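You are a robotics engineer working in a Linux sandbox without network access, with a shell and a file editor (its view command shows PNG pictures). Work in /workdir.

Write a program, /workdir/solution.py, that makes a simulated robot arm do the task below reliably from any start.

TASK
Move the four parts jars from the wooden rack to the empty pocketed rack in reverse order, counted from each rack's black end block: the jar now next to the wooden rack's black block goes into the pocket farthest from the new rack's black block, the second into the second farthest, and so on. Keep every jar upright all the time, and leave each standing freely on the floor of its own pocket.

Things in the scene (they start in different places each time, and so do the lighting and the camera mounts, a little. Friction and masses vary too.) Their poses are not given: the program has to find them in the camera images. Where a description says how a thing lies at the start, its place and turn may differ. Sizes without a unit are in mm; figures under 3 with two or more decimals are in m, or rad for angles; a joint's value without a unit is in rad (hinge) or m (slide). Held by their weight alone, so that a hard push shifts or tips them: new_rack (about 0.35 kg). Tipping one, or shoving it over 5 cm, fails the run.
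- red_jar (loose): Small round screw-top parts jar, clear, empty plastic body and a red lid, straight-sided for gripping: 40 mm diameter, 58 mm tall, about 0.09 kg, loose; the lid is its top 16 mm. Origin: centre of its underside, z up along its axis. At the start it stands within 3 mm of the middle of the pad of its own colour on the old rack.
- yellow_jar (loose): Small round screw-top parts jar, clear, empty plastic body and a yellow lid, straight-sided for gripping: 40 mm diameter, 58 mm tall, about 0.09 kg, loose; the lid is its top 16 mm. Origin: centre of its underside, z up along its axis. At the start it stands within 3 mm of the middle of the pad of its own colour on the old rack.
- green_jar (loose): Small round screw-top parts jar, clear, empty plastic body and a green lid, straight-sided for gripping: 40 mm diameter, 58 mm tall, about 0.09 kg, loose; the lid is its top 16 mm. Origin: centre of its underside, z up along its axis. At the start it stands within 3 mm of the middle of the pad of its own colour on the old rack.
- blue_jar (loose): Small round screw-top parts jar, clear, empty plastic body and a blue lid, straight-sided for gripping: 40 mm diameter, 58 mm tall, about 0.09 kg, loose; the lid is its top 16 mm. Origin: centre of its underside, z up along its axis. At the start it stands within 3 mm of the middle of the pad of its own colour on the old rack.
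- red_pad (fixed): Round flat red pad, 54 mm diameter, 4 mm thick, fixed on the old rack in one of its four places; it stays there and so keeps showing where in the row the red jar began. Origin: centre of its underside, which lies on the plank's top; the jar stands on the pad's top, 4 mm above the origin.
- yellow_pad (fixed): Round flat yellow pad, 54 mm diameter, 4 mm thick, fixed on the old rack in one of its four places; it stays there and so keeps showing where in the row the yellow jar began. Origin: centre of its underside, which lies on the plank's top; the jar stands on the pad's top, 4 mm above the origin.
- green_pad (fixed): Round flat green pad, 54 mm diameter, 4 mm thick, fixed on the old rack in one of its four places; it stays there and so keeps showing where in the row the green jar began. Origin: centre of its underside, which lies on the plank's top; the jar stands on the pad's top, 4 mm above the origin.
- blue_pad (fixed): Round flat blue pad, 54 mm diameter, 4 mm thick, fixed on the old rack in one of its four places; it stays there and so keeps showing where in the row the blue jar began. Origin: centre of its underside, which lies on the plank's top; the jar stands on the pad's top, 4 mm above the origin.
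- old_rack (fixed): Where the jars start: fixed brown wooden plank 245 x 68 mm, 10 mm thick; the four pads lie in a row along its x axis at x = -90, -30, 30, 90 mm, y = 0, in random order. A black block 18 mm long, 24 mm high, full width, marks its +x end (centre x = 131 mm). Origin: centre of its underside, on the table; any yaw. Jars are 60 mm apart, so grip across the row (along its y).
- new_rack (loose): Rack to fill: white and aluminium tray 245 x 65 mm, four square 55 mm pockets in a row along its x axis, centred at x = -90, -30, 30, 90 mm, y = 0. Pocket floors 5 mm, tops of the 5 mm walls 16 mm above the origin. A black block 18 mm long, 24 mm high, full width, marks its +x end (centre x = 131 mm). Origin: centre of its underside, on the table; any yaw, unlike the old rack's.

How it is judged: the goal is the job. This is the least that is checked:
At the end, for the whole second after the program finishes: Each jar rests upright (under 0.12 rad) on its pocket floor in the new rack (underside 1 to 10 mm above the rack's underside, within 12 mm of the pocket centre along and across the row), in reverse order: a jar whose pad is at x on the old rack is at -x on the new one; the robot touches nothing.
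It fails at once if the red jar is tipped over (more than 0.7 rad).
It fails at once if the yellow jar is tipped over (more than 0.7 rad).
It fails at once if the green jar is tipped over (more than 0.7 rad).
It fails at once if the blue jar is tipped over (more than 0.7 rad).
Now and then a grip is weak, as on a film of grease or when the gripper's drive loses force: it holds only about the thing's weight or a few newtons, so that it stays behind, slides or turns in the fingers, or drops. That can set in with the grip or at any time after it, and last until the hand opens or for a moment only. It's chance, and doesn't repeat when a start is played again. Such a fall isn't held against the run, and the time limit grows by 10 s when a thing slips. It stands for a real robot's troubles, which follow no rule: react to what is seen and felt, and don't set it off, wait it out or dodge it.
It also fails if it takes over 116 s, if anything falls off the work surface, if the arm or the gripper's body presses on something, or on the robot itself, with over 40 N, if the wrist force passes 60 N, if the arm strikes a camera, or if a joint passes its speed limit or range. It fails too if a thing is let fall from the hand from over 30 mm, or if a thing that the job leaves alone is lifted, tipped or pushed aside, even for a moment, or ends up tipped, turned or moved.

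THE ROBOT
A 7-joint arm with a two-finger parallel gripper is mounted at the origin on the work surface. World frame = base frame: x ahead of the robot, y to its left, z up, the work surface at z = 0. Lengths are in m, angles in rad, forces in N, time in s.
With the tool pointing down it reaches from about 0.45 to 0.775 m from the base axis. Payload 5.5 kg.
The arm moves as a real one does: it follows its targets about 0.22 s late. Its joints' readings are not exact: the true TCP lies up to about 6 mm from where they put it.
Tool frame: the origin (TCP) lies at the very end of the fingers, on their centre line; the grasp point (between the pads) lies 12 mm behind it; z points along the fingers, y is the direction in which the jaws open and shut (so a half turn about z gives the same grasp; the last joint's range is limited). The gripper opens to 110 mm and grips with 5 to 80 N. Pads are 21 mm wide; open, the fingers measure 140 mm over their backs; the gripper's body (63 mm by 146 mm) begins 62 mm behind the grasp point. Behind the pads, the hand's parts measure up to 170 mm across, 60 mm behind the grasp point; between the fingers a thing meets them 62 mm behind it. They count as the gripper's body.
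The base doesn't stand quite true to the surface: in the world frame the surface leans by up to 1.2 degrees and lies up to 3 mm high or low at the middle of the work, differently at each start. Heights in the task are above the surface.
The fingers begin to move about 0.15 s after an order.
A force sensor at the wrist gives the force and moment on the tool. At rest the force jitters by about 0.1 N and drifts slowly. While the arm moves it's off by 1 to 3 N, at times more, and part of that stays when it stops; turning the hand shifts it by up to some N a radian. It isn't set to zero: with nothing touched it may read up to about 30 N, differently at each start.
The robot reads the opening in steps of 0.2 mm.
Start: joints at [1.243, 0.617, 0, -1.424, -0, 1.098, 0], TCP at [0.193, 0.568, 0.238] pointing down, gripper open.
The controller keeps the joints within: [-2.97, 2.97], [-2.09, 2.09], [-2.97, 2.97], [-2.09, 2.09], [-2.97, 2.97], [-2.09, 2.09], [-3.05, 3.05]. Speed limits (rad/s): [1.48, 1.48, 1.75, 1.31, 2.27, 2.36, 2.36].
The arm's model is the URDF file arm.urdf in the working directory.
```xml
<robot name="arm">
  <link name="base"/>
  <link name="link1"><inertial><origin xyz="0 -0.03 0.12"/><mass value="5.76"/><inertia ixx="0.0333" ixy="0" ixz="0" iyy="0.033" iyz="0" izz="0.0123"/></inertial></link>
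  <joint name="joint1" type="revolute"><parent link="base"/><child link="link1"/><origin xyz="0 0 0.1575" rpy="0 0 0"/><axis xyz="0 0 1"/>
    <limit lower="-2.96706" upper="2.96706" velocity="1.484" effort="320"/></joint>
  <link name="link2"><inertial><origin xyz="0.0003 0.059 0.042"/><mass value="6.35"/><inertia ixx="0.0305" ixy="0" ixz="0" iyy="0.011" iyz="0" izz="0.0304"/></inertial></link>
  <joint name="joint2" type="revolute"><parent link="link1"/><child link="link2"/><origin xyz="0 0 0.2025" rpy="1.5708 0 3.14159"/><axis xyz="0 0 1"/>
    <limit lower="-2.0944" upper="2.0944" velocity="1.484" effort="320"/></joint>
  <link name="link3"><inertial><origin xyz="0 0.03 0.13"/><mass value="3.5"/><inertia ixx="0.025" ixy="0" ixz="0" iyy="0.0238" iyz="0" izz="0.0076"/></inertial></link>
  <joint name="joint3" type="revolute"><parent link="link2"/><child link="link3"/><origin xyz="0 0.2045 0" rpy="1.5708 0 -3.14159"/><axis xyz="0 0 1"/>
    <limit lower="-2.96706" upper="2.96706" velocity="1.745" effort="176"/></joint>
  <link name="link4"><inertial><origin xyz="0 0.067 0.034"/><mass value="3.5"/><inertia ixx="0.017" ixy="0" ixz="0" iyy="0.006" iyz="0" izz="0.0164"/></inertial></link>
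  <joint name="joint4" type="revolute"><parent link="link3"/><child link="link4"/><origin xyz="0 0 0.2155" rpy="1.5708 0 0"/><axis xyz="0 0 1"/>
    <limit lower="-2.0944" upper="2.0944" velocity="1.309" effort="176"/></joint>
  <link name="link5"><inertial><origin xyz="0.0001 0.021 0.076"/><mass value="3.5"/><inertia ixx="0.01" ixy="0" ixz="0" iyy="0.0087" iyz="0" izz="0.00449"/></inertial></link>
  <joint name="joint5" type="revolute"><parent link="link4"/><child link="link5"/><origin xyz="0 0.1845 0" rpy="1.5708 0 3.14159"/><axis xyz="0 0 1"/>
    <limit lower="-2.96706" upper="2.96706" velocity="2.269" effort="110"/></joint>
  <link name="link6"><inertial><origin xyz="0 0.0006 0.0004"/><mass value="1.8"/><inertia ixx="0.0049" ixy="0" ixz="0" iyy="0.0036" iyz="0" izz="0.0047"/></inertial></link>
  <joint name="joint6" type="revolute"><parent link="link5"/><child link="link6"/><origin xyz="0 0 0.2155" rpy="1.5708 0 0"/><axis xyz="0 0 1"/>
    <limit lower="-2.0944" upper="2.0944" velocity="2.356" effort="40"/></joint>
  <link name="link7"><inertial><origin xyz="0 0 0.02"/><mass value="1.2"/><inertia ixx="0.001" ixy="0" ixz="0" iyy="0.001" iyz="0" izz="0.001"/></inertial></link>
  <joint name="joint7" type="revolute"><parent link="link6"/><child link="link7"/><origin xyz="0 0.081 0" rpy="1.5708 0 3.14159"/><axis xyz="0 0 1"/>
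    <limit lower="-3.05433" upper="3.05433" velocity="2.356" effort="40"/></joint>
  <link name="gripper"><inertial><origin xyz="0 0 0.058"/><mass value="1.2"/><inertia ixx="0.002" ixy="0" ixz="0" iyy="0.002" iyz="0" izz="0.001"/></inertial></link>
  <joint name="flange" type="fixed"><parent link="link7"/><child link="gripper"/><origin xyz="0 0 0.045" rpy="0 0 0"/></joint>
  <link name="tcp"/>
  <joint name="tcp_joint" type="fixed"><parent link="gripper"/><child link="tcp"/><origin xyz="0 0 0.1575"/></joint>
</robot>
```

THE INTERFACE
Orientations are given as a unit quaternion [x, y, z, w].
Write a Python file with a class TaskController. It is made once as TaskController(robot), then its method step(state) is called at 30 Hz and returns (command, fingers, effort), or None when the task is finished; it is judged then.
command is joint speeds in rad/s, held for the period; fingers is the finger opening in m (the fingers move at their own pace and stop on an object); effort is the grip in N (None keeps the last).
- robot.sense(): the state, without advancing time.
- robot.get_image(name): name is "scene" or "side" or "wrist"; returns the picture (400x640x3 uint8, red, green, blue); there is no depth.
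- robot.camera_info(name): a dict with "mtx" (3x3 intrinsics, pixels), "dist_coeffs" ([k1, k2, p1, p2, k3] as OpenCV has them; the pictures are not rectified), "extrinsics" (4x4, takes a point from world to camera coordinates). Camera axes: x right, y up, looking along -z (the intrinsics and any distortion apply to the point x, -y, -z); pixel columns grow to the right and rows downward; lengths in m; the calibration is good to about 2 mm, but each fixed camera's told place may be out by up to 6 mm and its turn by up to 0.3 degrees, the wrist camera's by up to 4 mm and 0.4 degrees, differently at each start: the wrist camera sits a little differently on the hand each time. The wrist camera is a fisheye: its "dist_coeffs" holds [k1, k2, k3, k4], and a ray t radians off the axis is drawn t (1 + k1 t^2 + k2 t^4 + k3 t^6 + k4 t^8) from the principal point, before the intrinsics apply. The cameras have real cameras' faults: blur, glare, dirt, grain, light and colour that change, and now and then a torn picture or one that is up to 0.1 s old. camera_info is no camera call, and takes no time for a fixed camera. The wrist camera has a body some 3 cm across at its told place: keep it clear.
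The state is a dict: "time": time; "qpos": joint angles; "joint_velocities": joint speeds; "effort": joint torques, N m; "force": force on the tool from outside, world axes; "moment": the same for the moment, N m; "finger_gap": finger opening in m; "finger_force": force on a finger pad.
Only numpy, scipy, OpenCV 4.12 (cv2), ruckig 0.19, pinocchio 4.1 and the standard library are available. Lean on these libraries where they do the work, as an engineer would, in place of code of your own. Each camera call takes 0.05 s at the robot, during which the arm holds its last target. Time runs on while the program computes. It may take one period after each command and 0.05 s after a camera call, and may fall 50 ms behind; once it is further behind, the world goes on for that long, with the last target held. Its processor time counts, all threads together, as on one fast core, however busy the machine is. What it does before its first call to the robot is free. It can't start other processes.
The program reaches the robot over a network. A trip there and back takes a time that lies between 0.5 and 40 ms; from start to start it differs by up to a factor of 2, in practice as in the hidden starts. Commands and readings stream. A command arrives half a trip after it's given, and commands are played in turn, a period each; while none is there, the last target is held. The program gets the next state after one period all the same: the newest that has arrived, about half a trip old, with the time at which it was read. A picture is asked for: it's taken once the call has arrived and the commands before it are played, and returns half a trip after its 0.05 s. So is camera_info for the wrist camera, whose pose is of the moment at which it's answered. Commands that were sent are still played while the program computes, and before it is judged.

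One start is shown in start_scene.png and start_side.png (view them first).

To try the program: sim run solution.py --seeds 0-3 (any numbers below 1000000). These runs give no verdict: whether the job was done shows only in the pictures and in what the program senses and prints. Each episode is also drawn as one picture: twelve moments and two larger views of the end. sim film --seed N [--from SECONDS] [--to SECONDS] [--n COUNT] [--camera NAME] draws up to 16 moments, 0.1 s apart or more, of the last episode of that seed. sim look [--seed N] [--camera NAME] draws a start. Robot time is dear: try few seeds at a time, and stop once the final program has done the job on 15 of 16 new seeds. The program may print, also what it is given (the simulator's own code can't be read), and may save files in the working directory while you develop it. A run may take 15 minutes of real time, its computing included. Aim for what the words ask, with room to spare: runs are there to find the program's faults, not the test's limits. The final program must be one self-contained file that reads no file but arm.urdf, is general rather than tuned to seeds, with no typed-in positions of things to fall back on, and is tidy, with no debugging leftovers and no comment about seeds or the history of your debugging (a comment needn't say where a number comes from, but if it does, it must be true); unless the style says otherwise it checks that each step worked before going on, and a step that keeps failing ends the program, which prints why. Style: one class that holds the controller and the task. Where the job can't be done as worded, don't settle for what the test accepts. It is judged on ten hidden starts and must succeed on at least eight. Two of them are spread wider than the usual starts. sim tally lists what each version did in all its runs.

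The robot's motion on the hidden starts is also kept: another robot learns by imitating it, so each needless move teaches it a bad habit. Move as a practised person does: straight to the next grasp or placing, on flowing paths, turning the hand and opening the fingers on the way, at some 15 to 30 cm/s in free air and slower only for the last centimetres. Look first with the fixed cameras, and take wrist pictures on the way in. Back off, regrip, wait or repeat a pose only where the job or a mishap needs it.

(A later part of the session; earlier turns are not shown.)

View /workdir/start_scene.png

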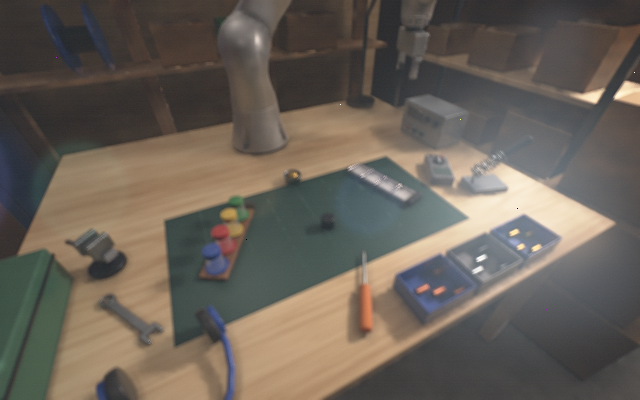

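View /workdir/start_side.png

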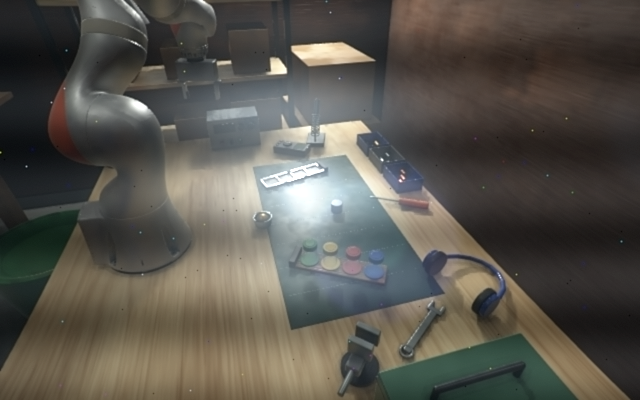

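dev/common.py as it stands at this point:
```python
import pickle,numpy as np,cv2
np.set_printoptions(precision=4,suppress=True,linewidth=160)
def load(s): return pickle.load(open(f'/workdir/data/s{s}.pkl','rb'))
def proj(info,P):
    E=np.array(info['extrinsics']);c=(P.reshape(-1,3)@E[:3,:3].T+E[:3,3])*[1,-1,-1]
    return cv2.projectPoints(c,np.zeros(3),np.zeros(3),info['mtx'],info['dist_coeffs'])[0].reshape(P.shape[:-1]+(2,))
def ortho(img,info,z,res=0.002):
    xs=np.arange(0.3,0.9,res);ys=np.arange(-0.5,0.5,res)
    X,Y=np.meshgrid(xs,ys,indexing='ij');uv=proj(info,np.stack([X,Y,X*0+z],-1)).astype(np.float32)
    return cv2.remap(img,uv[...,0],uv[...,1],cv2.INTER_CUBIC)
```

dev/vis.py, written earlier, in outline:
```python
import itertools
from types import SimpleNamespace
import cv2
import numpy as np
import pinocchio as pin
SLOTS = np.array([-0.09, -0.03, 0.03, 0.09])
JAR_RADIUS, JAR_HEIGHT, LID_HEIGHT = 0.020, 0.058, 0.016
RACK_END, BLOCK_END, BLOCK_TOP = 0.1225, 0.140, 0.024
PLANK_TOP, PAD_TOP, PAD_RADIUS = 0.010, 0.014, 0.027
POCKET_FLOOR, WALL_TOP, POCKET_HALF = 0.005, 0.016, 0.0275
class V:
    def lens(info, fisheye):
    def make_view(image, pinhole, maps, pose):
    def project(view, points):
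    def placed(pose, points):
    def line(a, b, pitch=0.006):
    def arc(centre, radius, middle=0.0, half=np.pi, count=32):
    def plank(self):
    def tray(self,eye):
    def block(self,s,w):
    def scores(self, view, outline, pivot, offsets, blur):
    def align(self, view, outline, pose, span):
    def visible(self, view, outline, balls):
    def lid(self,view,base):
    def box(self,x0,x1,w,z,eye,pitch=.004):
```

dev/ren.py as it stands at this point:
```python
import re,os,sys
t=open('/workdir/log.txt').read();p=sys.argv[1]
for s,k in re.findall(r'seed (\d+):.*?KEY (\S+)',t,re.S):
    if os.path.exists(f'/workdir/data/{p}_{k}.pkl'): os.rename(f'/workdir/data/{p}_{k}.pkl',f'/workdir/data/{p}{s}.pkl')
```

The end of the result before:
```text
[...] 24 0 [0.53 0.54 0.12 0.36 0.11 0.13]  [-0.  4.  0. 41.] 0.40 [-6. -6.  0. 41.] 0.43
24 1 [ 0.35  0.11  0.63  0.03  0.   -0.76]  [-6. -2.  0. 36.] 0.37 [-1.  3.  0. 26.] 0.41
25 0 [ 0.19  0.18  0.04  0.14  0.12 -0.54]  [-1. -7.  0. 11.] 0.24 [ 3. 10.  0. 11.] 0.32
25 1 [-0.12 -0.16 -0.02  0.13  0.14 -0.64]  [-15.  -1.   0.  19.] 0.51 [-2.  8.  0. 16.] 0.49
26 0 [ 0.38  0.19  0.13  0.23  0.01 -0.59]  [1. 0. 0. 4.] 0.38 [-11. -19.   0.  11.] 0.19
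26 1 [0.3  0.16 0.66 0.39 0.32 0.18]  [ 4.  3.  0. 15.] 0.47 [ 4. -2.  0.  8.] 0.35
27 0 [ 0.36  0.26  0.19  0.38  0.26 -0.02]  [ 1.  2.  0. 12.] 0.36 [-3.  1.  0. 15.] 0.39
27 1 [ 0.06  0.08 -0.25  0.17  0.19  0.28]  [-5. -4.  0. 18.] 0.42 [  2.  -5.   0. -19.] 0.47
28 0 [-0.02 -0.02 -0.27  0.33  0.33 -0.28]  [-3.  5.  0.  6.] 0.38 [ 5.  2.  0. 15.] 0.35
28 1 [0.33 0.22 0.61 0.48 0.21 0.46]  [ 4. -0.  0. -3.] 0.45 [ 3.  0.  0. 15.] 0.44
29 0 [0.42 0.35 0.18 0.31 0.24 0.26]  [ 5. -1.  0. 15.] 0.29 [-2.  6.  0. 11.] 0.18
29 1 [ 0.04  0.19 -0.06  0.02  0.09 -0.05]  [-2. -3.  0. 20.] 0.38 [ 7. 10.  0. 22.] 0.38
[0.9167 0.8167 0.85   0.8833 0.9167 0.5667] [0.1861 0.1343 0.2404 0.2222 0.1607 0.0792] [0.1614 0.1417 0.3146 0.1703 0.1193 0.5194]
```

```bash
cd /workdir/dev; cat > t3.py <<'E'
from common import *
from vis import *
v=V();T=[]
L=pickle.load(open(f'../data/h0.pkl','rb'));X=np.linalg.inv(L['T0'])@np.linalg.inv(L['wi']['extrinsics']);K,maps=v.lens(L['wi'],True)
for s in range(30):
    d=load(s);view=v.make_view(d['wrist'][0],K,maps,X);g=d['state']['finger_gap']/2;w=.0105
    e=[]
    for k in(-1,1):
        c=[[-w,k*g,0],[w,k*g,0],[w,k*g,-.024],[-w,k*g,-.024],[-w,k*g,0],[-w,k*(g+.012),0]]
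        e+=[v.line(a,b,.002) for a,b in zip(c,c[1:])]
    o=np.vstack(e);q,sc=v.align(view,o,np.zeros(4),[.006,.006,.006,0]);print(s,(q*1e3).round(1),round(sc,2))
    im=cv2.resize((np.sqrt(view.image)*16).clip(0,255).astype(np.uint8),None,fx=2,fy=2)
    for p in v.project(view,v.placed(q,o).mean(1)): cv2.circle(im,tuple(np.int32((p+.5)*32-8).tolist()),16,(255,0,255),-1,cv2.LINE_AA,4)
    T.append(np.hstack([im[520:840,260:500],im[520:840,940:1180]]))
cv2.imwrite('../pics/a.png',np.vstack([np.hstack(T[i:i+3]) for i in(0,3)])[...,::-1])
R=np.load('R.npy')
for w in([1,0,0,1,0,0],[1,0,.4,1,0,0],[1,1,.4,1,1,.1],[1,0,.3,1,1,.1]): x=R@w;print(w,np.sort(x)[:8])
E
python t3.py
```

View /workdir/pics/a.png

```text
0 [ 3.  -2.4 -3.5  0. ] 0.46
1 [ 2.7  1.4 -1.4  0. ] 0.53
2 [ 3.9 -1.6 -1.3  0. ] 0.53
3 [ 0.6 -1.4 -3.7  0. ] 0.54
4 [ 0.3 -1.3  1.2  0. ] 0.54
5 [-1.6 -2.1  0.9  0. ] 0.48
6 [ 0.9 -2.4 -4.7  0. ] 0.52
7 [ 1.1 -0.2 -3.1  0. ] 0.51
8 [ 1.9  0.2 -2.7  0. ] 0.49
9 [ 1.1 -2.9 -1.9  0. ] 0.51
10 [ 3.3  1.3 -0.3  0. ] 0.54
11 [ 4.4 -2.4 -0.1  0. ] 0.52
12 [-0.5 -0.8 -3.4  0. ] 0.42
13 [ 1.1 -3.3 -2.7  0. ] 0.54
14 [ 2.7 -2.2 -1.9  0. ] 0.49
15 [ 0.4  2.4 -3.5  0. ] 0.55
16 [ 3.1 -0.5 -2.9  0. ] 0.54
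17 [-1.7 -0.5 -4.1  0. ] 0.5
18 [ 3.2 -1.8 -3.7  0. ] 0.49
19 [ 1.9  0.9 -1.7  0. ] 0.54
20 [ 0.7 -1.4 -3.4  0. ] 0.56
21 [-0.1 -1.4 -1.9  0. ] 0.52
22 [ 2.6 -1.7  0.8  0. ] 0.46
23 [ 1.5 -1.5 -4.9  0. ] 0.56
24 [-1.9  1.8 -0.5  0. ] 0.5
25 [ 2.9  1.3 -1.6  0. ] 0.5
26 [ 4.2 -0.3 -2.1  0. ] 0.5
27 [ 0.9 -3.7 -0.5  0. ] 0.48
28 [-0.8  0.4 -0.2  0. ] 0.4
29 [ 2.9 -1.7 -4.1  0. ] 0.42
[1, 0, 0, 1, 0, 0] [-0.2234 -0.1246 -0.1156 -0.0906 -0.0442 -0.0184  0.0179  0.0558]
[1, 0, 0.4, 1, 0, 0] [-0.4772 -0.1033 -0.0735  0.0095  0.0393  0.0596  0.0631  0.1265]
[1, 1, 0.4, 1, 1, 0.1] [-0.6443 -0.3471 -0.0791  0.0379  0.0554  0.0997  0.1201  0.1265]
[1, 0, 0.3, 1, 1, 0.1] [-0.4038 -0.1231 -0.0522  0.0119  0.0352  0.0466  0.0717  0.0854]
```

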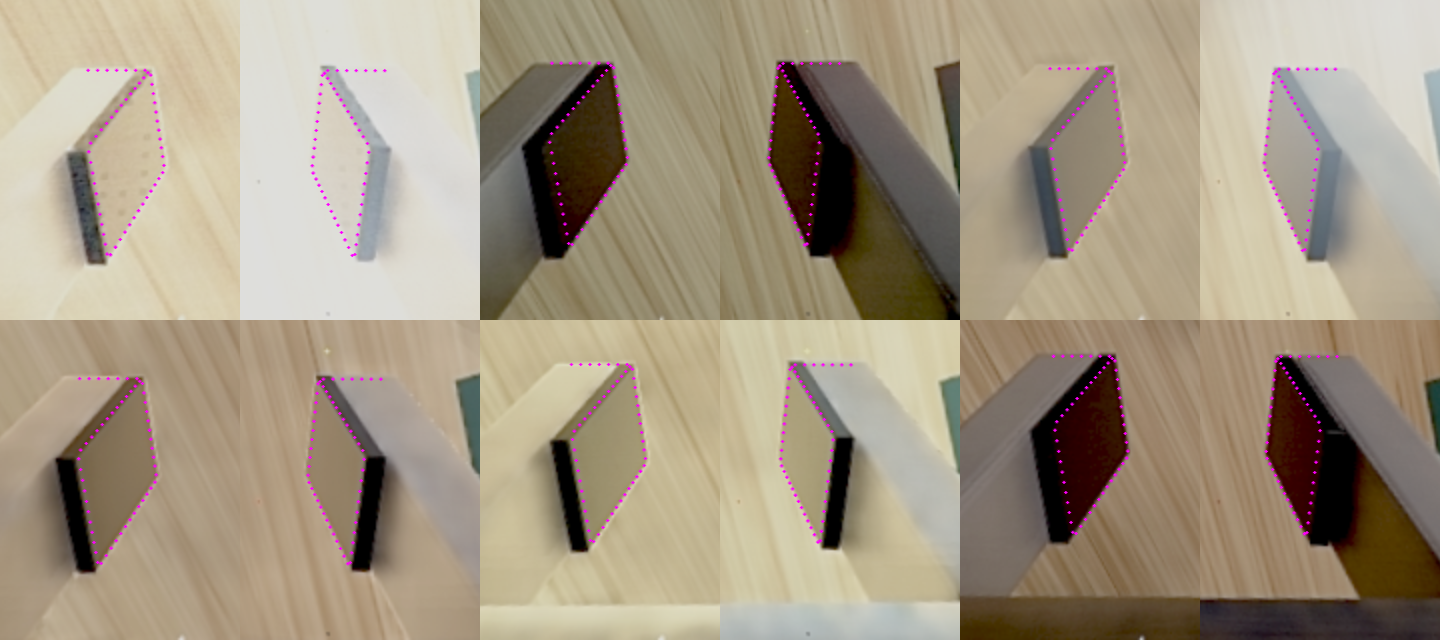

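```bash
cd /workdir/dev; cat > t3.py <<'E'
from common import *
from vis import *
cv2.setNumThreads(1)
v=V();T=[]
L=pickle.load(open(f'../data/h0.pkl','rb'));X=np.linalg.inv(L['T0'])@np.linalg.inv(L['wi']['extrinsics']);K,maps=v.lens(L['wi'],True)
VS=[]
for s in range(8):
    d=load(s);VS.append((v.make_view(d['wrist'][0],K,maps,X),d['state']['finger_gap']/2))
    p=pickle.load(open(f'../data/h{s}.pkl','rb'))['pics'][2];VS.append((v.make_view(p['im'],K,maps,X),p['st']['finger_gap']/2))
def run(ln,w,dg,th):
  R=[]
  for view,g in VS:
    e=[];g+=dg
    for k in(-1,1):
        for c in([[-w,k*g,0],[w,k*g,0],[w,k*g,-ln],[-w,k*g,-ln],[-w,k*g,0],[-w,k*(g+.012),0]],[[-w,k*(g+th),0],[-w,k*(g+th),-ln],[w,k*(g+th),-ln],[w,k*g,-ln]]):
          e+=[v.line(a,b,.002) for a,b in zip(c,c[1:])]
    q,sc=v.align(view,np.vstack(e),np.zeros(4),[.006,.006,.006,0]);R.append([*q[:3]*1e3,sc])
  R=np.array(R);print(ln,w,dg,th,R.mean(0),(R[::2]-R[1::2]).mean(0),(R[::2]-R[1::2]).std(0));return R
for ln in(.024,.025,.026):
  for w in(.0105,.011):
    for dg in(0,.0005): run(ln,w,dg,.003)
print(run(.025,.0105,0,.003))
E
OMP_NUM_THREADS=1 python t3.py
```

```text
0.024 0.0105 0 0.003 [ 1.6422 -1.243  -2.238   0.5388] [-0.1787 -0.0223 -0.6157 -0.0295] [0.1729 0.0675 0.514  0.047 ]
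0.024 0.0105 0.0005 0.003 [ 2.5508 -1.1503 -0.9766  0.5298] [-0.5726 -0.0585 -0.9975 -0.0182] [0.1725 0.0729 0.6472 0.0446]
0.024 0.011 0 0.003 [ 1.8946 -1.2353 -2.1681  0.5057] [-0.1955 -0.0121 -0.5068 -0.0843] [0.2418 0.0876 0.2914 0.0505]
0.024 0.011 0.0005 0.003 [ 2.7507 -1.1284 -0.8781  0.5027] [-0.596  -0.0666 -1.0208 -0.0727] [0.2533 0.0839 0.3306 0.0463]
0.025 0.0105 0 0.003 [ 1.6086 -1.2342 -1.5063  0.5768] [-0.1928 -0.0195 -0.5521 -0.0112] [0.1025 0.0552 0.2271 0.0509]
0.025 0.0105 0.0005 0.003 [ 2.4872 -1.1362 -0.1819  0.5667] [-0.5461 -0.0597 -1.2014  0.0012] [0.0948 0.0606 0.4417 0.0498]
0.025 0.011 0 0.003 [ 1.9207 -1.2289 -1.4216  0.5396] [-0.2067  0.0057 -0.58   -0.0698] [0.172 0.073 0.217 0.054]
0.025 0.011 0.0005 0.003 [ 2.7377 -1.1186 -0.1217  0.5414] [-0.6187 -0.0412 -1.1483 -0.0571] [0.1294 0.0749 0.203  0.05  ]
0.026 0.0105 0 0.003 [ 1.6799 -1.2263 -0.7579  0.5956] [-0.2652 -0.0312 -0.4976 -0.0171] [0.1057 0.0388 0.1232 0.0526]
0.026 0.0105 0.0005 0.003 [ 2.5168 -1.1301  0.542   0.5938] [-0.5784 -0.0772 -1.1241  0.0015] [0.1005 0.0709 0.1901 0.0521]
0.026 0.011 0 0.003 [ 2.0506 -1.2311 -0.6573  0.5478] [-0.204  -0.0335 -0.6536 -0.0759] [0.1623 0.0467 0.1869 0.0598]
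0.026 0.011 0.0005 0.003 [ 2.8398 -1.122   0.6604  0.5598] [-0.6138 -0.0506 -1.1731 -0.0624] [0.1242 0.044  0.1767 0.0536]
0.025 0.0105 0 0.003 [ 1.6086 -1.2342 -1.5063  0.5768] [-0.1928 -0.0195 -0.5521 -0.0112] [0.1025 0.0552 0.2271 0.0509]
[[ 3.2715 -2.463  -3.066   0.5273]
 [ 3.5273 -2.5241 -2.5748  0.4972]
 [ 2.7971  1.5086 -1.977   0.5228]
 [ 2.8321  1.5398 -1.1444  0.5833]
 [ 4.0176 -1.6866 -1.089   0.5952]
 [ 4.1552 -1.6782 -0.5298  0.6057]
 [ 0.7277 -1.3338 -3.3241  0.6237]
 [ 1.0627 -1.3458 -2.8182  0.6358]
 [ 0.5496 -1.2703  1.5383  0.6156]
 [ 0.8263 -1.2013  1.9176  0.6103]
 [-1.5875 -2.0605  0.6968  0.5045]
 [-1.3565 -2.0939  0.9435  0.5889]
 [ 1.0435 -2.4329 -4.4596  0.5859]
 [ 1.2715 -2.4054 -3.4754  0.4981]
 [ 1.2777 -0.2131 -2.5782  0.5947]
 [ 1.3213 -0.0872 -2.161   0.6398]]
```

```bash
cd /workdir; cat > solution.py <<'E'
"""Move four jars from the wooden rack into the pocketed rack in reverse order.

The fixed cameras find both racks roughly. Wrist pictures taken on the way in fix each jar
and pocket by fitting their known outlines to the picture's edges. The task is a generator
that yields once per control period while Ruckig steers the hand to the latest target.

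The pose of a thing is [x, y, z, yaw]. The hand is placed by its grasp point, its heading
(the horizontal direction from the fingers to the wrist camera) and its pitch about the jaw
axis. The pitch stays the same from grasp to release, which keeps the jar upright.
"""
import itertools
from collections import deque
from types import SimpleNamespace

import cv2
import numpy as np
import pinocchio as pin
import ruckig

PERIOD = 1 / 30
UP = np.array([0.0, 0.0, 1.0])

# The things
HUES = {"red": 0, "yellow": 52, "green": 135, "blue": 222}
SLOTS = np.array([-0.09, -0.03, 0.03, 0.09])
JAR_RADIUS, JAR_HEIGHT, LID_HEIGHT = 0.020, 0.058, 0.016
RACK_END, BLOCK_END, BLOCK_TOP = 0.1225, 0.140, 0.024
PLANK_HALF, PLANK_TOP, PAD_TOP, PAD_RADIUS = 0.034, 0.010, 0.014, 0.027
TRAY_HALF, WALL_TOP, POCKET_FLOOR, POCKET_HALF = 0.0325, 0.016, 0.005, 0.0275

# The robot
SHOULDER = np.array([0.0, 0.0, 0.36])
WRIST_REACH = (0.428, 0.79)  # comfortable distances from shoulder to wrist centre
WRIST_TO_GRASP, GRASP_TO_TCP = 0.2715, 0.012
FINGER_PAD = (0.0105, 0.003, 0.026)  # half width, thickness, length
MOVING_JOINTS = [0, 1, 3, 4, 5, 6]  # joint 3 rests, so the elbow stays up
PICTURE_AGE = 0.05

# The handling
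GRASP_HEIGHT = 0.040  # above the jar's underside
GRIP_FORCE, TOUCH_FORCE = 20.0, 4.0
OPEN_TO_GRASP, OPEN_TO_RELEASE = 0.066, 0.058
CARRY_HEIGHT, RETURN_HEIGHT, SURVEY_HEIGHT = 0.135, 0.115, 0.16
LIFT_SPEED, CREEP_SPEED = 0.22, 0.015
TRIES = 4

# The seeing
CELL, MARGIN = 0.004, 36  # the table map's cell, and its border in cells
GOOD_FIT = 0.22


class TaskController:
    def __init__(self, robot):
        cv2.setNumThreads(1)
        self.robot = robot
        self.model = pin.buildModelFromUrdf("arm.urdf")
        self.data = self.model.createData()
        self.tcp = self.model.getFrameId("tcp")
        x, y = np.meshgrid(np.arange(0.16, 0.94, CELL), np.arange(-0.64, 0.64, CELL), indexing="ij")
        self.table = np.dstack([x, y, 0 * x])
        self.forces = deque(maxlen=15)
        self.opening = OPEN_TO_GRASP
        self.script = self.run()

    def step(self, state):
        self.state = state
        self.forces.append(state["force"][2])
        try:
            next(self.script)
        except StopIteration:
            return None
        except RuntimeError as reason:
            print(f"Stopped: {reason}")
            return None
        return self.joint_speeds(), self.opening, GRIP_FORCE

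    # ------------------------------------------------------------------ the task

    def run(self):
        self.start_motion()
        self.calibrate_wrist_camera()
        self.survey()
        for jar in self.working_order():
            yield from self.transfer(jar)
        self.aim_height(self.level() + RETURN_HEIGHT)
        while self.grasp_point()[2] < self.level() + RETURN_HEIGHT - 0.01:
            yield
        print("All four jars stand in their pockets.")

    def transfer(self, jar):
        """Bring one jar to its pocket, fetching it again if it slips away."""
        for _ in range(TRIES):
            plan = self.plan(jar)
            if plan is None:
                raise RuntimeError(f"no grasp of the {jar.name} jar reaches its pocket")
            if (yield from self.pick(jar, plan)) and (yield from self.while_holding(self.place(jar, plan))):
                if (yield from self.release(jar)):
                    return
            print(f"The {jar.name} jar is not where it should be; looking for it.")
            yield from self.find_again(jar)
            if self.in_pocket(jar):
                return
        raise RuntimeError(f"the {jar.name} jar is not in its pocket after {TRIES} tries")

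    def pick(self, jar, plan):
        """Go to the jar, correct the aim on the way down and grip. Tells whether it is held."""
        cruise = RETURN_HEIGHT if self.old.seen else SURVEY_HEIGHT
        gate = jar.base + UP * (JAR_HEIGHT + GRASP_TO_TCP + (0.0 if self.old.seen else 0.03))
        yield from self.travel(gate, plan.pick, plan.pitch, cruise, OPEN_TO_GRASP)
        yaw = self.old.pose[3]
        yield from self.look(lambda view: self.see_jar(view, jar), f"the {jar.name} jar")
        goal = jar.base + UP * GRASP_HEIGHT
        self.aim(goal, plan.pick + self.old.pose[3] - yaw, plan.pitch)
        while self.planned_distance() > 0.01:
            yield
        self.aim_height(goal[2])
        while self.grasp_point()[2] > goal[2] + 0.006 or self.distance() > 0.002:
            if self.touching(2 * TOUCH_FORCE):
                return False
            yield
        self.opening = 0.0
        deadline = self.state["time"] + 1.5
        while self.state["time"] < deadline and self.state["finger_force"] < 0.5 * GRIP_FORCE:
            yield
        jar.held = self.holding()
        return jar.held

    def place(self, jar, plan):
        """Carry the jar over its pocket and lower it until it rests on the floor."""
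        gate = self.pocket(jar) + UP * (GRASP_HEIGHT + (0.03 if self.new.seen else 0.05))
        yield from self.travel(gate, plan.place, plan.pitch, CARRY_HEIGHT, 0.0)
        yaw = self.new.pose[3]
        for _ in range(TRIES):
            yield from self.look(lambda view: self.see_pocket(view, jar), "the pocket and the held jar")
            heading = plan.place + self.new.pose[3] - yaw
            goal = self.pocket(jar) - self.tool_rotation(heading, plan.pitch) @ jar.in_hand
            if np.linalg.norm((goal - gate)[:2]) > 0.045:
                print("The wrist camera sees a black block at the other end; changing pocket.")
                gate = goal + UP * 0.04
                yield from self.travel(gate, heading, plan.pitch, CARRY_HEIGHT, 0.0)
                continue
            self.aim(goal, heading, plan.pitch)
            while self.planned_distance() > 0.004:
                yield
            if (yield from self.touch_down(goal[2])):
                return
            print(f"The {jar.name} jar did not meet the pocket floor; trying again.")
            yield from self.rise_to(goal[2] + 0.035)
        raise RuntimeError(f"the {jar.name} jar does not go into its pocket")

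    def touch_down(self, height):
        """Lower the hand until the jar bears on something. Tells whether that is at the given height."""
        self.aim_height(height + 0.003, end_speed=-CREEP_SPEED)
        while not self.touching(TOUCH_FORCE):
            if self.lift.now.current_position[0] < height + 0.0036:
                self.aim_height(height - 0.012, speed=CREEP_SPEED)
            if self.grasp_point()[2] < height - 0.01:
                return True
            yield
        reached = self.grasp_point()[2]
        self.aim_height(reached)
        return reached < height + 0.007

    def release(self, jar):
        """Let go. Tells whether the jar is seen standing in its pocket."""
        self.opening = OPEN_TO_RELEASE
        deadline = self.state["time"] + 2.0
        while self.holding():
            if self.state["time"] > deadline:
                raise RuntimeError("the fingers do not open")
            yield
        jar.held, jar.base = False, self.pocket(jar)
        view = self.wrist_view()
        return self.see_lid(view, jar, 0.012) and self.in_pocket(jar)

    def find_again(self, jar):
        """Look down on the place where the jar left the hand."""
        spot = self.grasp_point()
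        jar.held = False
        spot[2] = self.level() + SURVEY_HEIGHT
        _, bearing, turn, pitch = self.sweep.now.current_position
        self.opening = OPEN_TO_GRASP
        yield from self.travel(spot, bearing + turn, pitch, SURVEY_HEIGHT, OPEN_TO_GRASP)
        self.wrist_view()
        self.fixed_view("scene")
        self.fixed_view("side")
        raise RuntimeError("lost")

    def look(self, see, what):
        """Take wrist pictures until one shows what is wanted."""
        for _ in range(TRIES):
            if see(self.wrist_view()):
                return
            yield from itertools.repeat(None, 4)
        raise RuntimeError(f"the wrist camera cannot make out {what}")

    def while_holding(self, action):
        """Run an action for as long as a jar is between the fingers. Tells whether it stayed there."""
        for _ in action:
            if not self.holding():
                return False
            yield
        return True

    def holding(self):
        return abs(self.state["finger_gap"] - 2 * JAR_RADIUS) < 0.005

    def touching(self, force):
        return self.forces[-1] - np.median(self.forces) > force

    def level(self):
        """The height of the table under the higher rack."""
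        return max(self.old.pose[2], self.new.pose[2])

    def pocket(self, jar, side=1):
        """The middle of the floor of the jar's pocket, or with side -1 of the mirrored pocket."""
        x = -side * jar.slot * np.sign(self.old.block) * np.sign(self.new.block)
        return self.placed(self.new.pose, [x, 0, POCKET_FLOOR])

    def in_pocket(self, jar):
        offset = self.local(np.r_[self.pocket(jar), self.new.pose[3]], jar.base)
        return np.abs(offset[:2]).max() < 0.01

    # ------------------------------------------------------------------ choosing grasps

    def working_order(self):
        """Work along the row from the end that needs the least turning of the hand."""
        first, last = (self.plan(jar) for jar in (self.jars[0], self.jars[-1]))
        forward = last is None or (first is not None and first.cost <= last.cost)
        return self.jars if forward else self.jars[::-1]

    def plan(self, jar):
        """The least costly headings for picking and placing, and a pitch that reaches both."""
        pockets = [self.pocket(jar)]
        places = self.headings_across(self.new)
        if not self.new.seen:
            # The held jar hides what is behind it, so the camera must be over the rack's end to
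            # check the block there, and the other end must be in reach should the check say so.
            outward = pockets[0] - self.new.pose[:3]
            places = [(h, cost) for h, cost in places if outward[:2] @ [np.cos(h), np.sin(h)] > 0]
            pockets.append(self.pocket(jar, -1))
        picks = self.headings_across(self.old)
        now = self.sweep.now.current_position[2]
        best = None
        for pitch in sorted(np.radians(np.arange(-24, 25, 3)), key=abs):
            if best and best.cost < 12 * abs(pitch):
                break
            pairs = itertools.product(self.reachable([jar.base], picks, pitch), self.reachable(pockets, places, pitch))
            for (pick, turn_a, cost_a), (place, turn_b, cost_b) in pairs:
                turning = abs(turn_a - now) + abs(turn_b - turn_a) + 0.1 * abs(turn_b)
                cost = turning + cost_a + cost_b + 12 * abs(pitch)
                if best is None or cost < best.cost:
                    best = SimpleNamespace(pick=pick, place=place, pitch=pitch, cost=cost)
        return best

    @staticmethod
    def headings_across(rack):
        """Headings that put the jaws across the rack's row, each with the cost of its skew."""
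        return [(rack.pose[3] + half_turns * np.pi + skew, 16 * abs(skew))
                for half_turns in range(-2, 2) for skew in (0, -0.25, 0.25, -0.5, 0.5)]

    def reachable(self, bases, headings, pitch):
        """Those headings, with their wrist turn and cost, that reach jars standing at all the bases."""
        points = np.array([base + UP * z for base in bases for z in (GRASP_HEIGHT, 0.09, SURVEY_HEIGHT)])
        for heading, cost in headings:
            wrists = points - WRIST_TO_GRASP * self.tool_rotation(heading, pitch)[:, 2]
            reach = np.linalg.norm(wrists - SHOULDER, axis=1)
            turns = heading - np.arctan2(wrists[:, 1], wrists[:, 0])
            if WRIST_REACH[0] < reach.min() and reach.max() < WRIST_REACH[1] and np.abs(turns).max() < 2.75:
                yield heading, turns[0], cost

    # ------------------------------------------------------------------ moving

    def start_motion(self):
        """Set up two generators: the level sweep of the hand, and its height."""
        self.q = np.array(self.state["qpos"])
        point = self.grasp_point()
        across = self.tool_pose(self.q).rotation[:, 0]
        stance = self.stance(point, np.arctan2(-across[1], -across[0]), 0.0)
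        self.sweep = self.generator(stance, [0.19, 0.5, 1.6, 0.6], [0.6, 1.4, 4.5, 2.0], [4, 9, 30, 12])
        self.lift = self.generator([point[2]], [LIFT_SPEED], [0.9], [8.0])

    @staticmethod
    def generator(position, speed, acceleration, jerk):
        count = len(position)
        now = ruckig.InputParameter(count)
        now.current_position = now.target_position = position
        now.max_velocity, now.max_acceleration, now.max_jerk = speed, acceleration, jerk
        now.synchronization = ruckig.Synchronization.Phase
        return SimpleNamespace(otg=ruckig.Ruckig(count, PERIOD), now=now, next=ruckig.OutputParameter(count))

    def travel(self, goal, heading, pitch, cruise, opening):
        """Arch up, over and down towards the goal. Returns once the hand is right above it."""
        self.aim_height(self.level() + cruise)
        while self.lift.now.current_position[0] < self.level() + PAD_TOP + JAR_HEIGHT + GRASP_TO_TCP:
            yield
        self.opening = opening
        self.aim(goal, heading, pitch)
        drop = self.lift.now.current_position[0] - self.level() - cruise
        if drop > 0.01:
            slope = drop / max(self.planned_distance(), drop)
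            self.aim_height(self.level() + cruise, speed=LIFT_SPEED * slope)
        while self.planned_distance() > 0.012:
            yield
        self.aim_height(goal[2])
        while self.distance() > 0.003:
            yield

    def rise_to(self, height):
        self.aim_height(height)
        while self.grasp_point()[2] < height - 0.004:
            yield

    def aim(self, point, heading, pitch):
        self.goal = point
        self.sweep.now.target_position = self.stance(point, heading, pitch)

    def aim_height(self, height, speed=LIFT_SPEED, end_speed=0.0):
        now = self.lift.now
        now.target_position, now.max_velocity, now.target_velocity = [height], [speed], [end_speed]

    def distance(self):
        """How far the hand is from its goal, seen from above."""
        return np.linalg.norm((self.goal - self.grasp_point())[:2])

    def planned_distance(self):
        """The same for the hand's present target, which runs ahead of the hand."""
        return np.linalg.norm((self.goal - self.planned()[0])[:2])

    @staticmethod
    def tool_rotation(heading, pitch):
        return pin.rpy.rpyToMatrix(0.0, np.pi + pitch, heading)

    def stance(self, point, heading, pitch):
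        """Radius and bearing of the wrist centre, turn and pitch. Paths in these stay in reach."""
        x, y, _ = point - WRIST_TO_GRASP * self.tool_rotation(heading, pitch)[:, 2]
        bearing = np.arctan2(y, x)
        return [np.clip(np.hypot(x, y), 0.415, 0.808), bearing, heading - bearing, pitch]

    def planned(self):
        """The grasp point and tool rotation that the generators have come to."""
        radius, bearing, turn, pitch = self.sweep.now.current_position
        rotation = self.tool_rotation(bearing + turn, pitch)
        xy = radius * np.array([np.cos(bearing), np.sin(bearing)]) + WRIST_TO_GRASP * rotation[:2, 2]
        return np.r_[xy, self.lift.now.current_position], rotation

    def tool_pose(self, q):
        pin.framesForwardKinematics(self.model, self.data, q)
        return self.data.oMf[self.tcp].copy()

    def grasp_point(self):
        return self.tool_pose(np.array(self.state["qpos"])).act(-GRASP_TO_TCP * UP)

    def joint_speeds(self):
        """Advance the generators by a period and give the joint speeds that follow them."""
        for axis in (self.sweep, self.lift):
            axis.otg.update(axis.now, axis.next)
            axis.next.pass_to_input(axis.now)
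        point, rotation = self.planned()
        target = pin.SE3(rotation, point + GRASP_TO_TCP * rotation[:, 2])
        q = self.q.copy()
        for _ in range(3):
            error = pin.log(self.tool_pose(q).actInv(target)).vector
            jacobian = pin.computeFrameJacobian(self.model, self.data, q, self.tcp)[:, MOVING_JOINTS]
            q[MOVING_JOINTS] += np.linalg.lstsq(jacobian, error, rcond=1e-3)[0]
        q = np.clip(q, self.model.lowerPositionLimit + 0.01, self.model.upperPositionLimit - 0.01)
        speeds = (q - self.q) / PERIOD
        speeds /= max(1.0, np.max(np.abs(speeds) / (0.85 * self.model.velocityLimit)))
        self.q += speeds * PERIOD
        return speeds

    # ------------------------------------------------------------------ the first look

    def survey(self):
        """Find both racks, their black ends and the order of the jars with the fixed cameras."""
        views = [(self.fixed_view("scene"), 1.0), (self.fixed_view("side"), 0.6)]
        pose, names = self.find_jar_row(views)
        self.old = SimpleNamespace(pose=pose, half=PLANK_HALF, outline=self.plank_outline, block=0.0, seen=False)
        pose = self.find_tray(views)
        self.new = SimpleNamespace(pose=pose, half=TRAY_HALF, outline=self.tray_outline, block=0.0, seen=False)
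        for rack in (self.old, self.new):
            self.triangulate(rack, [view for view, _ in views])
        self.jars = [SimpleNamespace(name=name, slot=x, base=self.placed(self.old.pose, [x, 0, PAD_TOP]),
                                     on_pad=True, held=False, in_hand=None)
                     for name, x in zip(names, SLOTS)]

    def find_jar_row(self, views):
        """The pose and order for which four lids and pads in a row best match the colours seen."""
        blobs = 0
        for view, trust in views:
            for z, weight in ((PAD_TOP + JAR_HEIGHT - 0.006, 1.0), (PAD_TOP, 0.7)):
                colours = cv2.blur(self.colourfulness(self.sample(view, self.table + UP * z)), (5, 5))
                blobs = blobs + trust * weight * cv2.morphologyEx(colours, cv2.MORPH_TOPHAT, np.ones((19, 19)))
        maps = dict(zip(HUES, cv2.split(np.sqrt(blobs + 1e-3))))
        found = []
        for yaw in np.radians(np.arange(0, 180, 4)):
            slots = [{name: self.shifted(maps[name], yaw, x, 0) for name in HUES} for x in SLOTS]
            for names in itertools.permutations(HUES):
                score = sum(slot[name] for slot, name in zip(slots, names))
                cell = score.argmax()
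                found.append((score.flat[cell], cell, yaw, names))
        score, cell, yaw, names = max(found)
        if score < 1.5:
            raise RuntimeError("the fixed cameras show no row of four jars")
        return np.r_[self.cells()[cell], yaw], names

    def find_tray(self, views):
        """The pose at which a tray-sized patch is whiter than what lies all round it."""
        rim = [((x, s * 0.024), (x, s * 0.042)) for x in np.linspace(-0.105, 0.105, 8) for s in (-1, 1)]
        rim += [((s * 0.108, y), (s * 0.132, y)) for y in (-0.016, 0, 0.016) for s in (-1, 1)]
        yaws = np.radians(np.arange(0, 180, 4))
        cells = self.cells()
        score = np.zeros((len(yaws), len(cells)), np.float32)
        for view, trust in views:
            white = cv2.blur(np.log(self.sample(view, self.table + UP * 0.012).min(2) + 25), (3, 3))
            for row, yaw in zip(score, yaws):
                for inside, outside in rim:
                    contrast = self.shifted(white, yaw, *inside) - self.shifted(white, yaw, *outside)
                    row += trust * contrast.clip(-0.3, 0.3).ravel()
        score[:, np.linalg.norm(cells - self.old.pose[:3], axis=1) < 0.09] = 0
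        turn, cell = np.unravel_index(score.argmax(), score.shape)
        if score[turn, cell] < 4:
            raise RuntimeError("the fixed cameras show no pocketed rack")
        return np.r_[cells[cell], yaws[turn]]

    def triangulate(self, rack, views):
        """Fit the rack in each fixed view, cross the lines of sight and weigh up its black end."""
        rows, values, yaws = [1.2 * UP], [0.0], [rack.pose[3]]
        for view in views:
            eye = self.local(rack.pose, view.eye)
            if rack is self.old:
                extra = [self.arc([x, 0, PAD_TOP + JAR_HEIGHT - 0.004], JAR_RADIUS + 0.001) for x in SLOTS]
            else:
                extra = [self.box_outline(-RACK_END, RACK_END, rack.half, WALL_TOP, eye)]
            pose, _ = self.align(view, np.vstack([rack.outline(eye), *extra]), rack.pose, [0.016, 0.016, 0, 0.07])
            for end in (-1, 1):
                block = self.box_outline(end * RACK_END, end * BLOCK_END, rack.half, BLOCK_TOP, eye)
                block = block[np.abs(block.mean(1)[:, 0]) > RACK_END + 0.003]
                rack.block += end * self.align(view, block, pose, [0.001, 0.001, 0, 0])[1]
            ray = pose[:3] - view.eye
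            across = np.eye(3) - np.outer(ray, ray) / (ray @ ray)
            rows.extend(across)
            values.extend(across @ pose[:3])
            yaws.append(pose[3])
        rack.pose = np.r_[np.linalg.lstsq(rows, values)[0], np.mean(yaws)]

    def cells(self):
        """The table map's cells that can be a rack's centre."""
        return self.table[MARGIN:-MARGIN, MARGIN:-MARGIN].reshape(-1, 3)

    @staticmethod
    def shifted(table_map, yaw, x, y):
        """For a rack at each of the cells, the map's value at the rack's point (x, y)."""
        offset = complex(x, y) * np.exp(1j * yaw) / CELL
        i, j = round(offset.real), round(offset.imag)
        return table_map[MARGIN + i:i - MARGIN, MARGIN + j:j - MARGIN]

    @staticmethod
    def colourfulness(image):
        """How purely each pixel has each jar's hue, relative to the light around it."""
        r, g, b = cv2.split(cv2.blur(image, (3, 3)))
        chroma = (r - (g + b) / 2 + 0.866j * (g - b)) / (cv2.blur((r + g + b) / 3, (31, 31)) + 30)
        turned = chroma[..., None] * np.exp(-1j * np.radians(list(HUES.values()))).astype(np.complex64)
        return np.maximum(turned.real - np.abs(turned.imag), 0)

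    # ------------------------------------------------------------------ wrist looks

    def calibrate_wrist_camera(self):
        """Correct the camera's told place on the hand by where it sees the finger pads."""
        info = self.robot.camera_info("wrist")
        mtx = np.array(info["mtx"], float)
        self.wrist_lens = mtx, cv2.fisheye.initUndistortRectifyMap(
            mtx, np.array(info["dist_coeffs"], float), np.eye(3), mtx, (640, 400), cv2.CV_16SC2)
        self.mount = np.linalg.inv(np.array(info["extrinsics"]) @ self.tool_pose(self.q).homogeneous)
        for _ in range(TRIES):
            view = self.make_view(self.robot.get_image("wrist"), *self.wrist_lens, self.mount)
            shift, fit = self.align(view, self.finger_outline(), np.zeros(4), [0.006, 0.006, 0.006, 0])
            if fit > 1.5 * GOOD_FIT:
                self.mount[:3, 3] -= shift[:3]
                return
        print("The finger pads are hard to see; using the wrist camera's told place.")

    def see_jar(self, view, jar):
        """Measure a jar that is about to be picked."""
        if jar.on_pad:
            if not self.see_rack(view, self.old):
                return False
            for other in self.jars:
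                if other.on_pad:
                    other.base = self.placed(self.old.pose, [other.slot, 0, PAD_TOP])
        if not self.see_lid(view, jar, 0.006):
            return False
        jar.on_pad = False
        return True

    def see_lid(self, view, jar, span):
        pose, fit = self.align(view, self.lid_outline(view.eye - jar.base), np.r_[jar.base, 0], [span, span, 0, 0])
        if fit > GOOD_FIT:
            jar.base = pose[:3]
        return fit > GOOD_FIT

    def see_pocket(self, view, jar):
        """Measure how the jar sits in the hand, and the new rack below it."""
        grasp = view.tool.act(-GRASP_TO_TCP * UP)
        base = grasp - UP * (GRASP_HEIGHT + 0.008)
        pose, fit = self.align(view, self.lid_outline(view.eye - base), np.r_[base, 0], [0.016, 0.016, 0.016, 0])
        jar.base = pose[:3]
        jar.in_hand = view.tool.rotation.T @ (jar.base - grasp)
        return fit > GOOD_FIT and abs(jar.in_hand[1]) < 0.005 and self.see_rack(view, self.new)

    def see_rack(self, view, rack):
        """Refine the rack's pose; on first sight also check the nearer end for the block."""
        eye = self.local(rack.pose, view.eye)
        outline = rack.outline(eye)
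        outline = outline[self.visible(view, self.placed(rack.pose, outline.mean(1)))]
        span = [0.008, 0.008, 0.005, 0.04] if rack.seen else [0.026, 0.026, 0.012, 0.07]
        pose, fit = self.align(view, outline, rack.pose, span)
        if fit < GOOD_FIT:
            return False
        if not rack.seen:
            end = np.sign(self.local(pose, view.tool.translation)[0])
            corners = [[end * x, y * rack.half, BLOCK_TOP] for x, y in
                       ((RACK_END + 0.003, -1), (BLOCK_END, -1), (BLOCK_END, 1), (RACK_END + 0.003, 1))]
            _, block_fit = self.align(view, self.lines(corners, 0.002), pose, [0.0015, 0.0015, 0, 0])
            rack.block += end * 8 * (block_fit - 0.23)
        rack.pose, rack.seen = pose, True
        return True

    def visible(self, view, points):
        """Which points are in the wrist picture, above the gripper's body and behind no lid."""
        pixels = self.project(view, points)
        clear = (pixels > 4).all(1) & (pixels < [636, 360]).all(1)
        rays = points - view.eye
        rays /= np.linalg.norm(rays, axis=1, keepdims=True)
        for jar in self.jars:
            lid = jar.base + UP * (JAR_HEIGHT - LID_HEIGHT / 2) - view.eye
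            clear &= np.linalg.norm(np.cross(rays, lid), axis=1) > JAR_RADIUS + 0.002
        return clear

    # ------------------------------------------------------------------ pictures and fitting

    def fixed_view(self, name):
        info = self.robot.camera_info(name)
        mtx = np.array(info["mtx"], float)
        maps = cv2.initUndistortRectifyMap(mtx, np.array(info["dist_coeffs"]), None, mtx, (640, 400), cv2.CV_16SC2)
        image = np.mean([self.robot.get_image(name) for _ in range(2)], 0, dtype=np.float32)
        return self.make_view(image, mtx, maps, np.linalg.inv(info["extrinsics"]))

    def wrist_view(self):
        image = self.robot.get_image("wrist")
        state = self.robot.sense()
        tool = self.tool_pose(np.array(state["qpos"]) - PICTURE_AGE * np.array(state["joint_velocities"]))
        view = self.make_view(image, *self.wrist_lens, tool.homogeneous @ self.mount)
        view.tool = tool
        return view

    @staticmethod
    def make_view(image, mtx, maps, camera_pose):
        """Rectify a picture and find its edges, as doubled-angle vectors of length 0 to 1."""
        image = cv2.remap(image, *maps, cv2.INTER_LINEAR, borderMode=cv2.BORDER_REPLICATE).astype(np.float32)
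        smooth = cv2.GaussianBlur(cv2.sqrt(image + 8), (7, 7), 1.0)
        gx, gy = cv2.Sobel(smooth, -1, 1, 0), cv2.Sobel(smooth, -1, 0, 1)
        xx, yy, xy = (cv2.transform(p, np.ones((1, 3))) for p in (gx * gx, gy * gy, gx * gy))
        energy = xx + yy
        level = energy + 0.5 * cv2.blur(energy, (9, 9)) + 3 * np.median(energy[::8, ::8])
        gain = 0.5 / (level + 0.3) + 0.5 / (level + 15)  # a faint edge counts half as much as a bold one
        edges = cv2.merge([(xx - yy) * gain, 2 * xy * gain])
        return SimpleNamespace(image=image, eye=camera_pose[:3, 3].copy(), focal=mtx[0, 0],
                               matrix=mtx @ np.diag([1, -1, -1]) @ np.linalg.inv(camera_pose)[:3],
                               broad=cv2.GaussianBlur(edges, (11, 11), 2.0), fine=cv2.GaussianBlur(edges, (5, 5), 0.9))

    @staticmethod
    def project(view, points):
        flat = np.ascontiguousarray(points).reshape(1, -1, 3)
        return cv2.perspectiveTransform(flat, view.matrix).reshape(*points.shape[:-1], 2)

    def sample(self, view, points):
        """The picture's colours at a two-dimensional array of world points."""
        pixels = np.float32(self.project(view, points))
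        return cv2.remap(view.image, pixels, None, cv2.INTER_LINEAR, borderMode=cv2.BORDER_REPLICATE)

    def align(self, view, outline, pose, span):
        """Search ever finer grids, within the span of a pose, for where the outline lies on edges.

        Height is varied along the line of sight. Returns the pose and its fit, at most 1.
        """
        span = np.array(span, float)
        ray = self.placed(pose, outline.mean((0, 1))) - view.eye
        distance, size = np.linalg.norm(ray), np.linalg.norm(outline.std((0, 1)))
        step = np.minimum(span, 3 * distance / view.focal * np.array([1, 1, distance / size, 1 / size]))
        scale = np.where(span > 0, span, 1)
        counts = np.round(span / np.where(span > 0, step, 1)).astype(int)
        strayed = np.zeros(4)
        for edges, stride in ((view.broad, 1 + len(outline) // 90), (view.fine, 1), (view.fine, 1), (view.fine, 1)):
            grid = np.stack(np.meshgrid(*[np.arange(-n, n + 1) for n in counts]), -1).reshape(-1, 4) * step
            moves = grid + np.outer(grid[:, 2], [ray[0] / ray[2], ray[1] / ray[2], 0, 0])
            segments = self.placed(pose, outline[::stride])
            centre = segments.mean((0, 1))
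            fits = self.edge_fits(view, edges, segments, centre, moves)
            best = np.argmax(fits - 0.015 * (((strayed + grid) / scale) ** 2).sum(1))
            strayed += grid[best]
            pose = np.r_[self.placed(np.r_[centre, 0] + moves[best], pose[:3] - centre), pose[3] + moves[best, 3]]
            step, counts = step / 2.7, 2 * (span > 0)
        return pose, float(fits[best])

    def edge_fits(self, view, edges, segments, centre, moves):
        """The mean agreement of the segments with the edges after each small shift and turn."""
        along = np.diff(self.project(view, segments), axis=1)[:, 0]
        angle = 2 * np.arctan2(along[:, 1], along[:, 0])
        wanted = -np.c_[np.cos(angle), np.sin(angle)].ravel()
        points = segments.mean(1)
        pixels = self.project(view, points)
        flow = [(self.project(view, points + 1e-3 * way) - pixels).ravel() * 1e3
                for way in (*np.eye(3), np.cross(UP, points - centre))]
        moved = np.float32(moves) @ np.float32(flow) + np.float32(pixels.ravel())
        found = cv2.remap(edges, moved.reshape(len(moves), -1, 2), None, cv2.INTER_LINEAR)
        return found.reshape(len(moves), -1) @ np.float32(wanted) / len(points)

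    # ------------------------------------------------------------------ outlines, as short segments

    def plank_outline(self, _eye):
        pads = [self.arc([x, 0, PAD_TOP], PAD_RADIUS) for x in SLOTS]
        return np.vstack([self.rectangle(0, RACK_END, PLANK_HALF, PLANK_TOP, 0.006), *pads])

    def tray_outline(self, eye):
        parts = [self.rectangle(0, RACK_END, TRAY_HALF, WALL_TOP, 0.004)]
        for x in SLOTS:
            far = x + POCKET_HALF * np.sign(x - eye[0])
            parts.append(self.lines([[far, -POCKET_HALF, POCKET_FLOOR], [far, POCKET_HALF, POCKET_FLOOR]], 0.014))
            parts.append(self.rectangle(x, POCKET_HALF, POCKET_HALF, WALL_TOP, 0.008))
        return np.vstack(parts)

    def lid_outline(self, eye):
        skirt = self.arc(UP * (JAR_HEIGHT - LID_HEIGHT), JAR_RADIUS, np.arctan2(eye[1], eye[0]), 1.3, 20)
        return np.vstack([self.arc(UP * JAR_HEIGHT, JAR_RADIUS, count=40), skirt])

    def finger_outline(self):
        """The finger pads' edges that face the wrist camera, in the tool frame."""
        x, thickness, length = FINGER_PAD
        face = self.state["finger_gap"] / 2
        back = face + thickness
        one = np.vstack([
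            self.lines([[-x, face + 0.012, 0], [-x, face, 0], [x, face, 0], [x, face, -length],
                        [-x, face, -length], [-x, face, 0]], 0.002),
            self.lines([[-x, back, 0], [-x, back, -length], [x, back, -length], [x, face, -length]], 0.002)])
        return np.vstack([one, one * [1, -1, 1]])

    def box_outline(self, x0, x1, half, top, eye):
        """The silhouette of a box that stands on the table."""
        bounds = np.array([[min(x0, x1), -half, 0], [max(x0, x1), half, top]])
        facing = np.array([eye < bounds[0], eye > bounds[1]])
        parts = []
        for (i, j), a, b in itertools.product(itertools.combinations(range(3), 2), (0, 1), (0, 1)):
            if facing[a, i] != facing[b, j]:
                ends = bounds.copy()
                ends[:, i], ends[:, j] = bounds[a, i], bounds[b, j]
                parts.append(self.lines(ends, 0.003))
        return np.vstack(parts)

    def rectangle(self, x, half_x, half_y, z, spacing):
        signs = ((1, 1), (1, -1), (-1, -1), (-1, 1), (1, 1))
        return self.lines([[x + a * half_x, b * half_y, z] for a, b in signs], spacing)

    @staticmethod
    def lines(corners, spacing):
        runs = [np.linspace(a, b, 1 + int(np.linalg.norm(np.subtract(b, a)) / spacing), endpoint=False)
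                for a, b in itertools.pairwise(corners)]
        points = np.vstack([*runs, corners[-1]])
        return np.stack([points[:-1], points[1:]], 1)

    @staticmethod
    def arc(centre, radius, middle=0.0, half=np.pi, count=32):
        angles = middle + np.linspace(-half, half, count + 1)
        points = centre + radius * np.c_[np.cos(angles), np.sin(angles), 0 * angles]
        return np.stack([points[:-1], points[1:]], 1)

    @staticmethod
    def placed(pose, points):
        """From a thing's frame to the world."""
        return np.asarray(points) @ pin.utils.rotate("z", pose[3]).T + pose[:3]

    @staticmethod
    def local(pose, points):
        """From the world to a thing's frame."""
        return (points - pose[:3]) @ pin.utils.rotate("z", pose[3])
E
cat > dev/wrap.py <<'E'

import pickle,sys,time as _t
_Base=TaskController
class TaskController(_Base):
    def __init__(s,robot):
        np.set_printoptions(precision=1,suppress=True,linewidth=200)
        s.L=dict(st=[],pl=[],views=[],fits=[],ev=[]);super().__init__(robot)
        s.key='%.5f'%robot.camera_info('scene')['extrinsics'][0,3];print('KEY',s.key)
    def ev(s,*a): s.L['ev'].append('%.2f '%s.state['time']+' '.join(str(x) for x in a))
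    def dump(s): pickle.dump(s.L,open('/workdir/data/r_%s.pkl'%s.key,'wb'))
    def step(s,st):
        try: r=super().step(st)
        except Exception:
            s.dump();raise
        s.L['st'].append(st);s.L['pl'].append(np.r_[s.planned()[0],s.grasp_point(),s.opening])
        if r is None: s.L['racks']=[(k.pose,k.block) for k in(s.old,s.new)];s.L['jars']=[vars(j) for j in s.jars];s.L['end']=[s.robot.get_image(n) for n in('scene','side','wrist')];s.L['info']=[s.robot.camera_info(n) for n in('scene','side')];s.dump()
        return r
    def make_view(s,*a):
        v=_Base.make_view(*a);v.id=len(s.L['views']);s.L['views'].append(dict(image=v.image.astype(np.uint8),matrix=v.matrix,pose=a[3].copy(),mtx=a[1],t=s.state['time']));return v
    def align(s,view,o,pose,span):
        p,f=super().align(view,o,pose,span);who=sys._getframe(1).f_code.co_name
        s.L['fits'].append(dict(view=view.id,who=who,pts=s.placed(p,o.mean(1)),fit=f,pose=p,start=pose,span=span))
        if who!='triangulate': s.ev('v%d'%view.id,who,len(o),p*1e3,(p-pose)*1e3,'%.2f'%f)
        return p,f
    def survey(s):
        super().survey();s.ev('survey %.2f %.2f'%(s.old.block,s.new.block),[j.name for j in s.jars])
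    def pick(s,j,p):
        s.ev('pick',j.name,np.degrees([p.pick,p.place,p.pitch]));r=yield from super().pick(j,p);s.ev('picked',r,s.state['finger_gap'],s.state['finger_force']);return r
    def see_pocket(s,v,j):
        r=super().see_pocket(v,j);s.ev('inhand',j.in_hand*1e3,r,'%.2f %.2f'%(s.old.block,s.new.block));return r
    def touch_down(s,h):
        r=yield from super().touch_down(h);s.ev('touch',r,'%.1f'%((s.grasp_point()[2]-h)*1e3));return r
    def find_again(s,j):
        s.ev('LOST',s.grasp_point()*1e3);s.dump();return (yield from super().find_again(j))
E
cat > dev/go.sh <<'E'
cd /workdir; cat solution.py dev/wrap.py $2 > dev/logged.py; sim run dev/logged.py --seeds $1 > log.txt; grep -v -e KEY -e printed: -e drawn log.txt | sed 's/peaks (.*limit)://'; tail -2 log.txt | head -1; python dev/ren.py r
E
cat > dev/show.py <<'E'
from common import *
import sys
T=[]
for s in sys.argv[1:]:
    L=pickle.load(open(f'/workdir/data/r{s}.pkl','rb'));print('seed',s);print('\n'.join(L['ev']))
    for i,v in enumerate(L['views']):
        if i<3: continue
        im=v['image'].copy()
        for f in L['fits']:
            if f['view']==i:
                for p in cv2.perspectiveTransform(f['pts'][None],v['matrix'])[0]: cv2.circle(im,tuple(np.int32(p*16).tolist()),10,(255,0,255),-1,cv2.LINE_AA,4)
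        im=im[:,140:460].copy();cv2.putText(im,f'{s} v{i}',(5,20),0,.6,(255,255,0),2);T.append(im)
T+=[T[0]*0]*(-len(T)%6)
cv2.imwrite('/workdir/pics/a.png',np.vstack([np.hstack(T[i:i+6]) for i in range(0,len(T),6)])[...,::-1])
E
bash dev/go.sh 0-1; python dev/show.py 0 1
```

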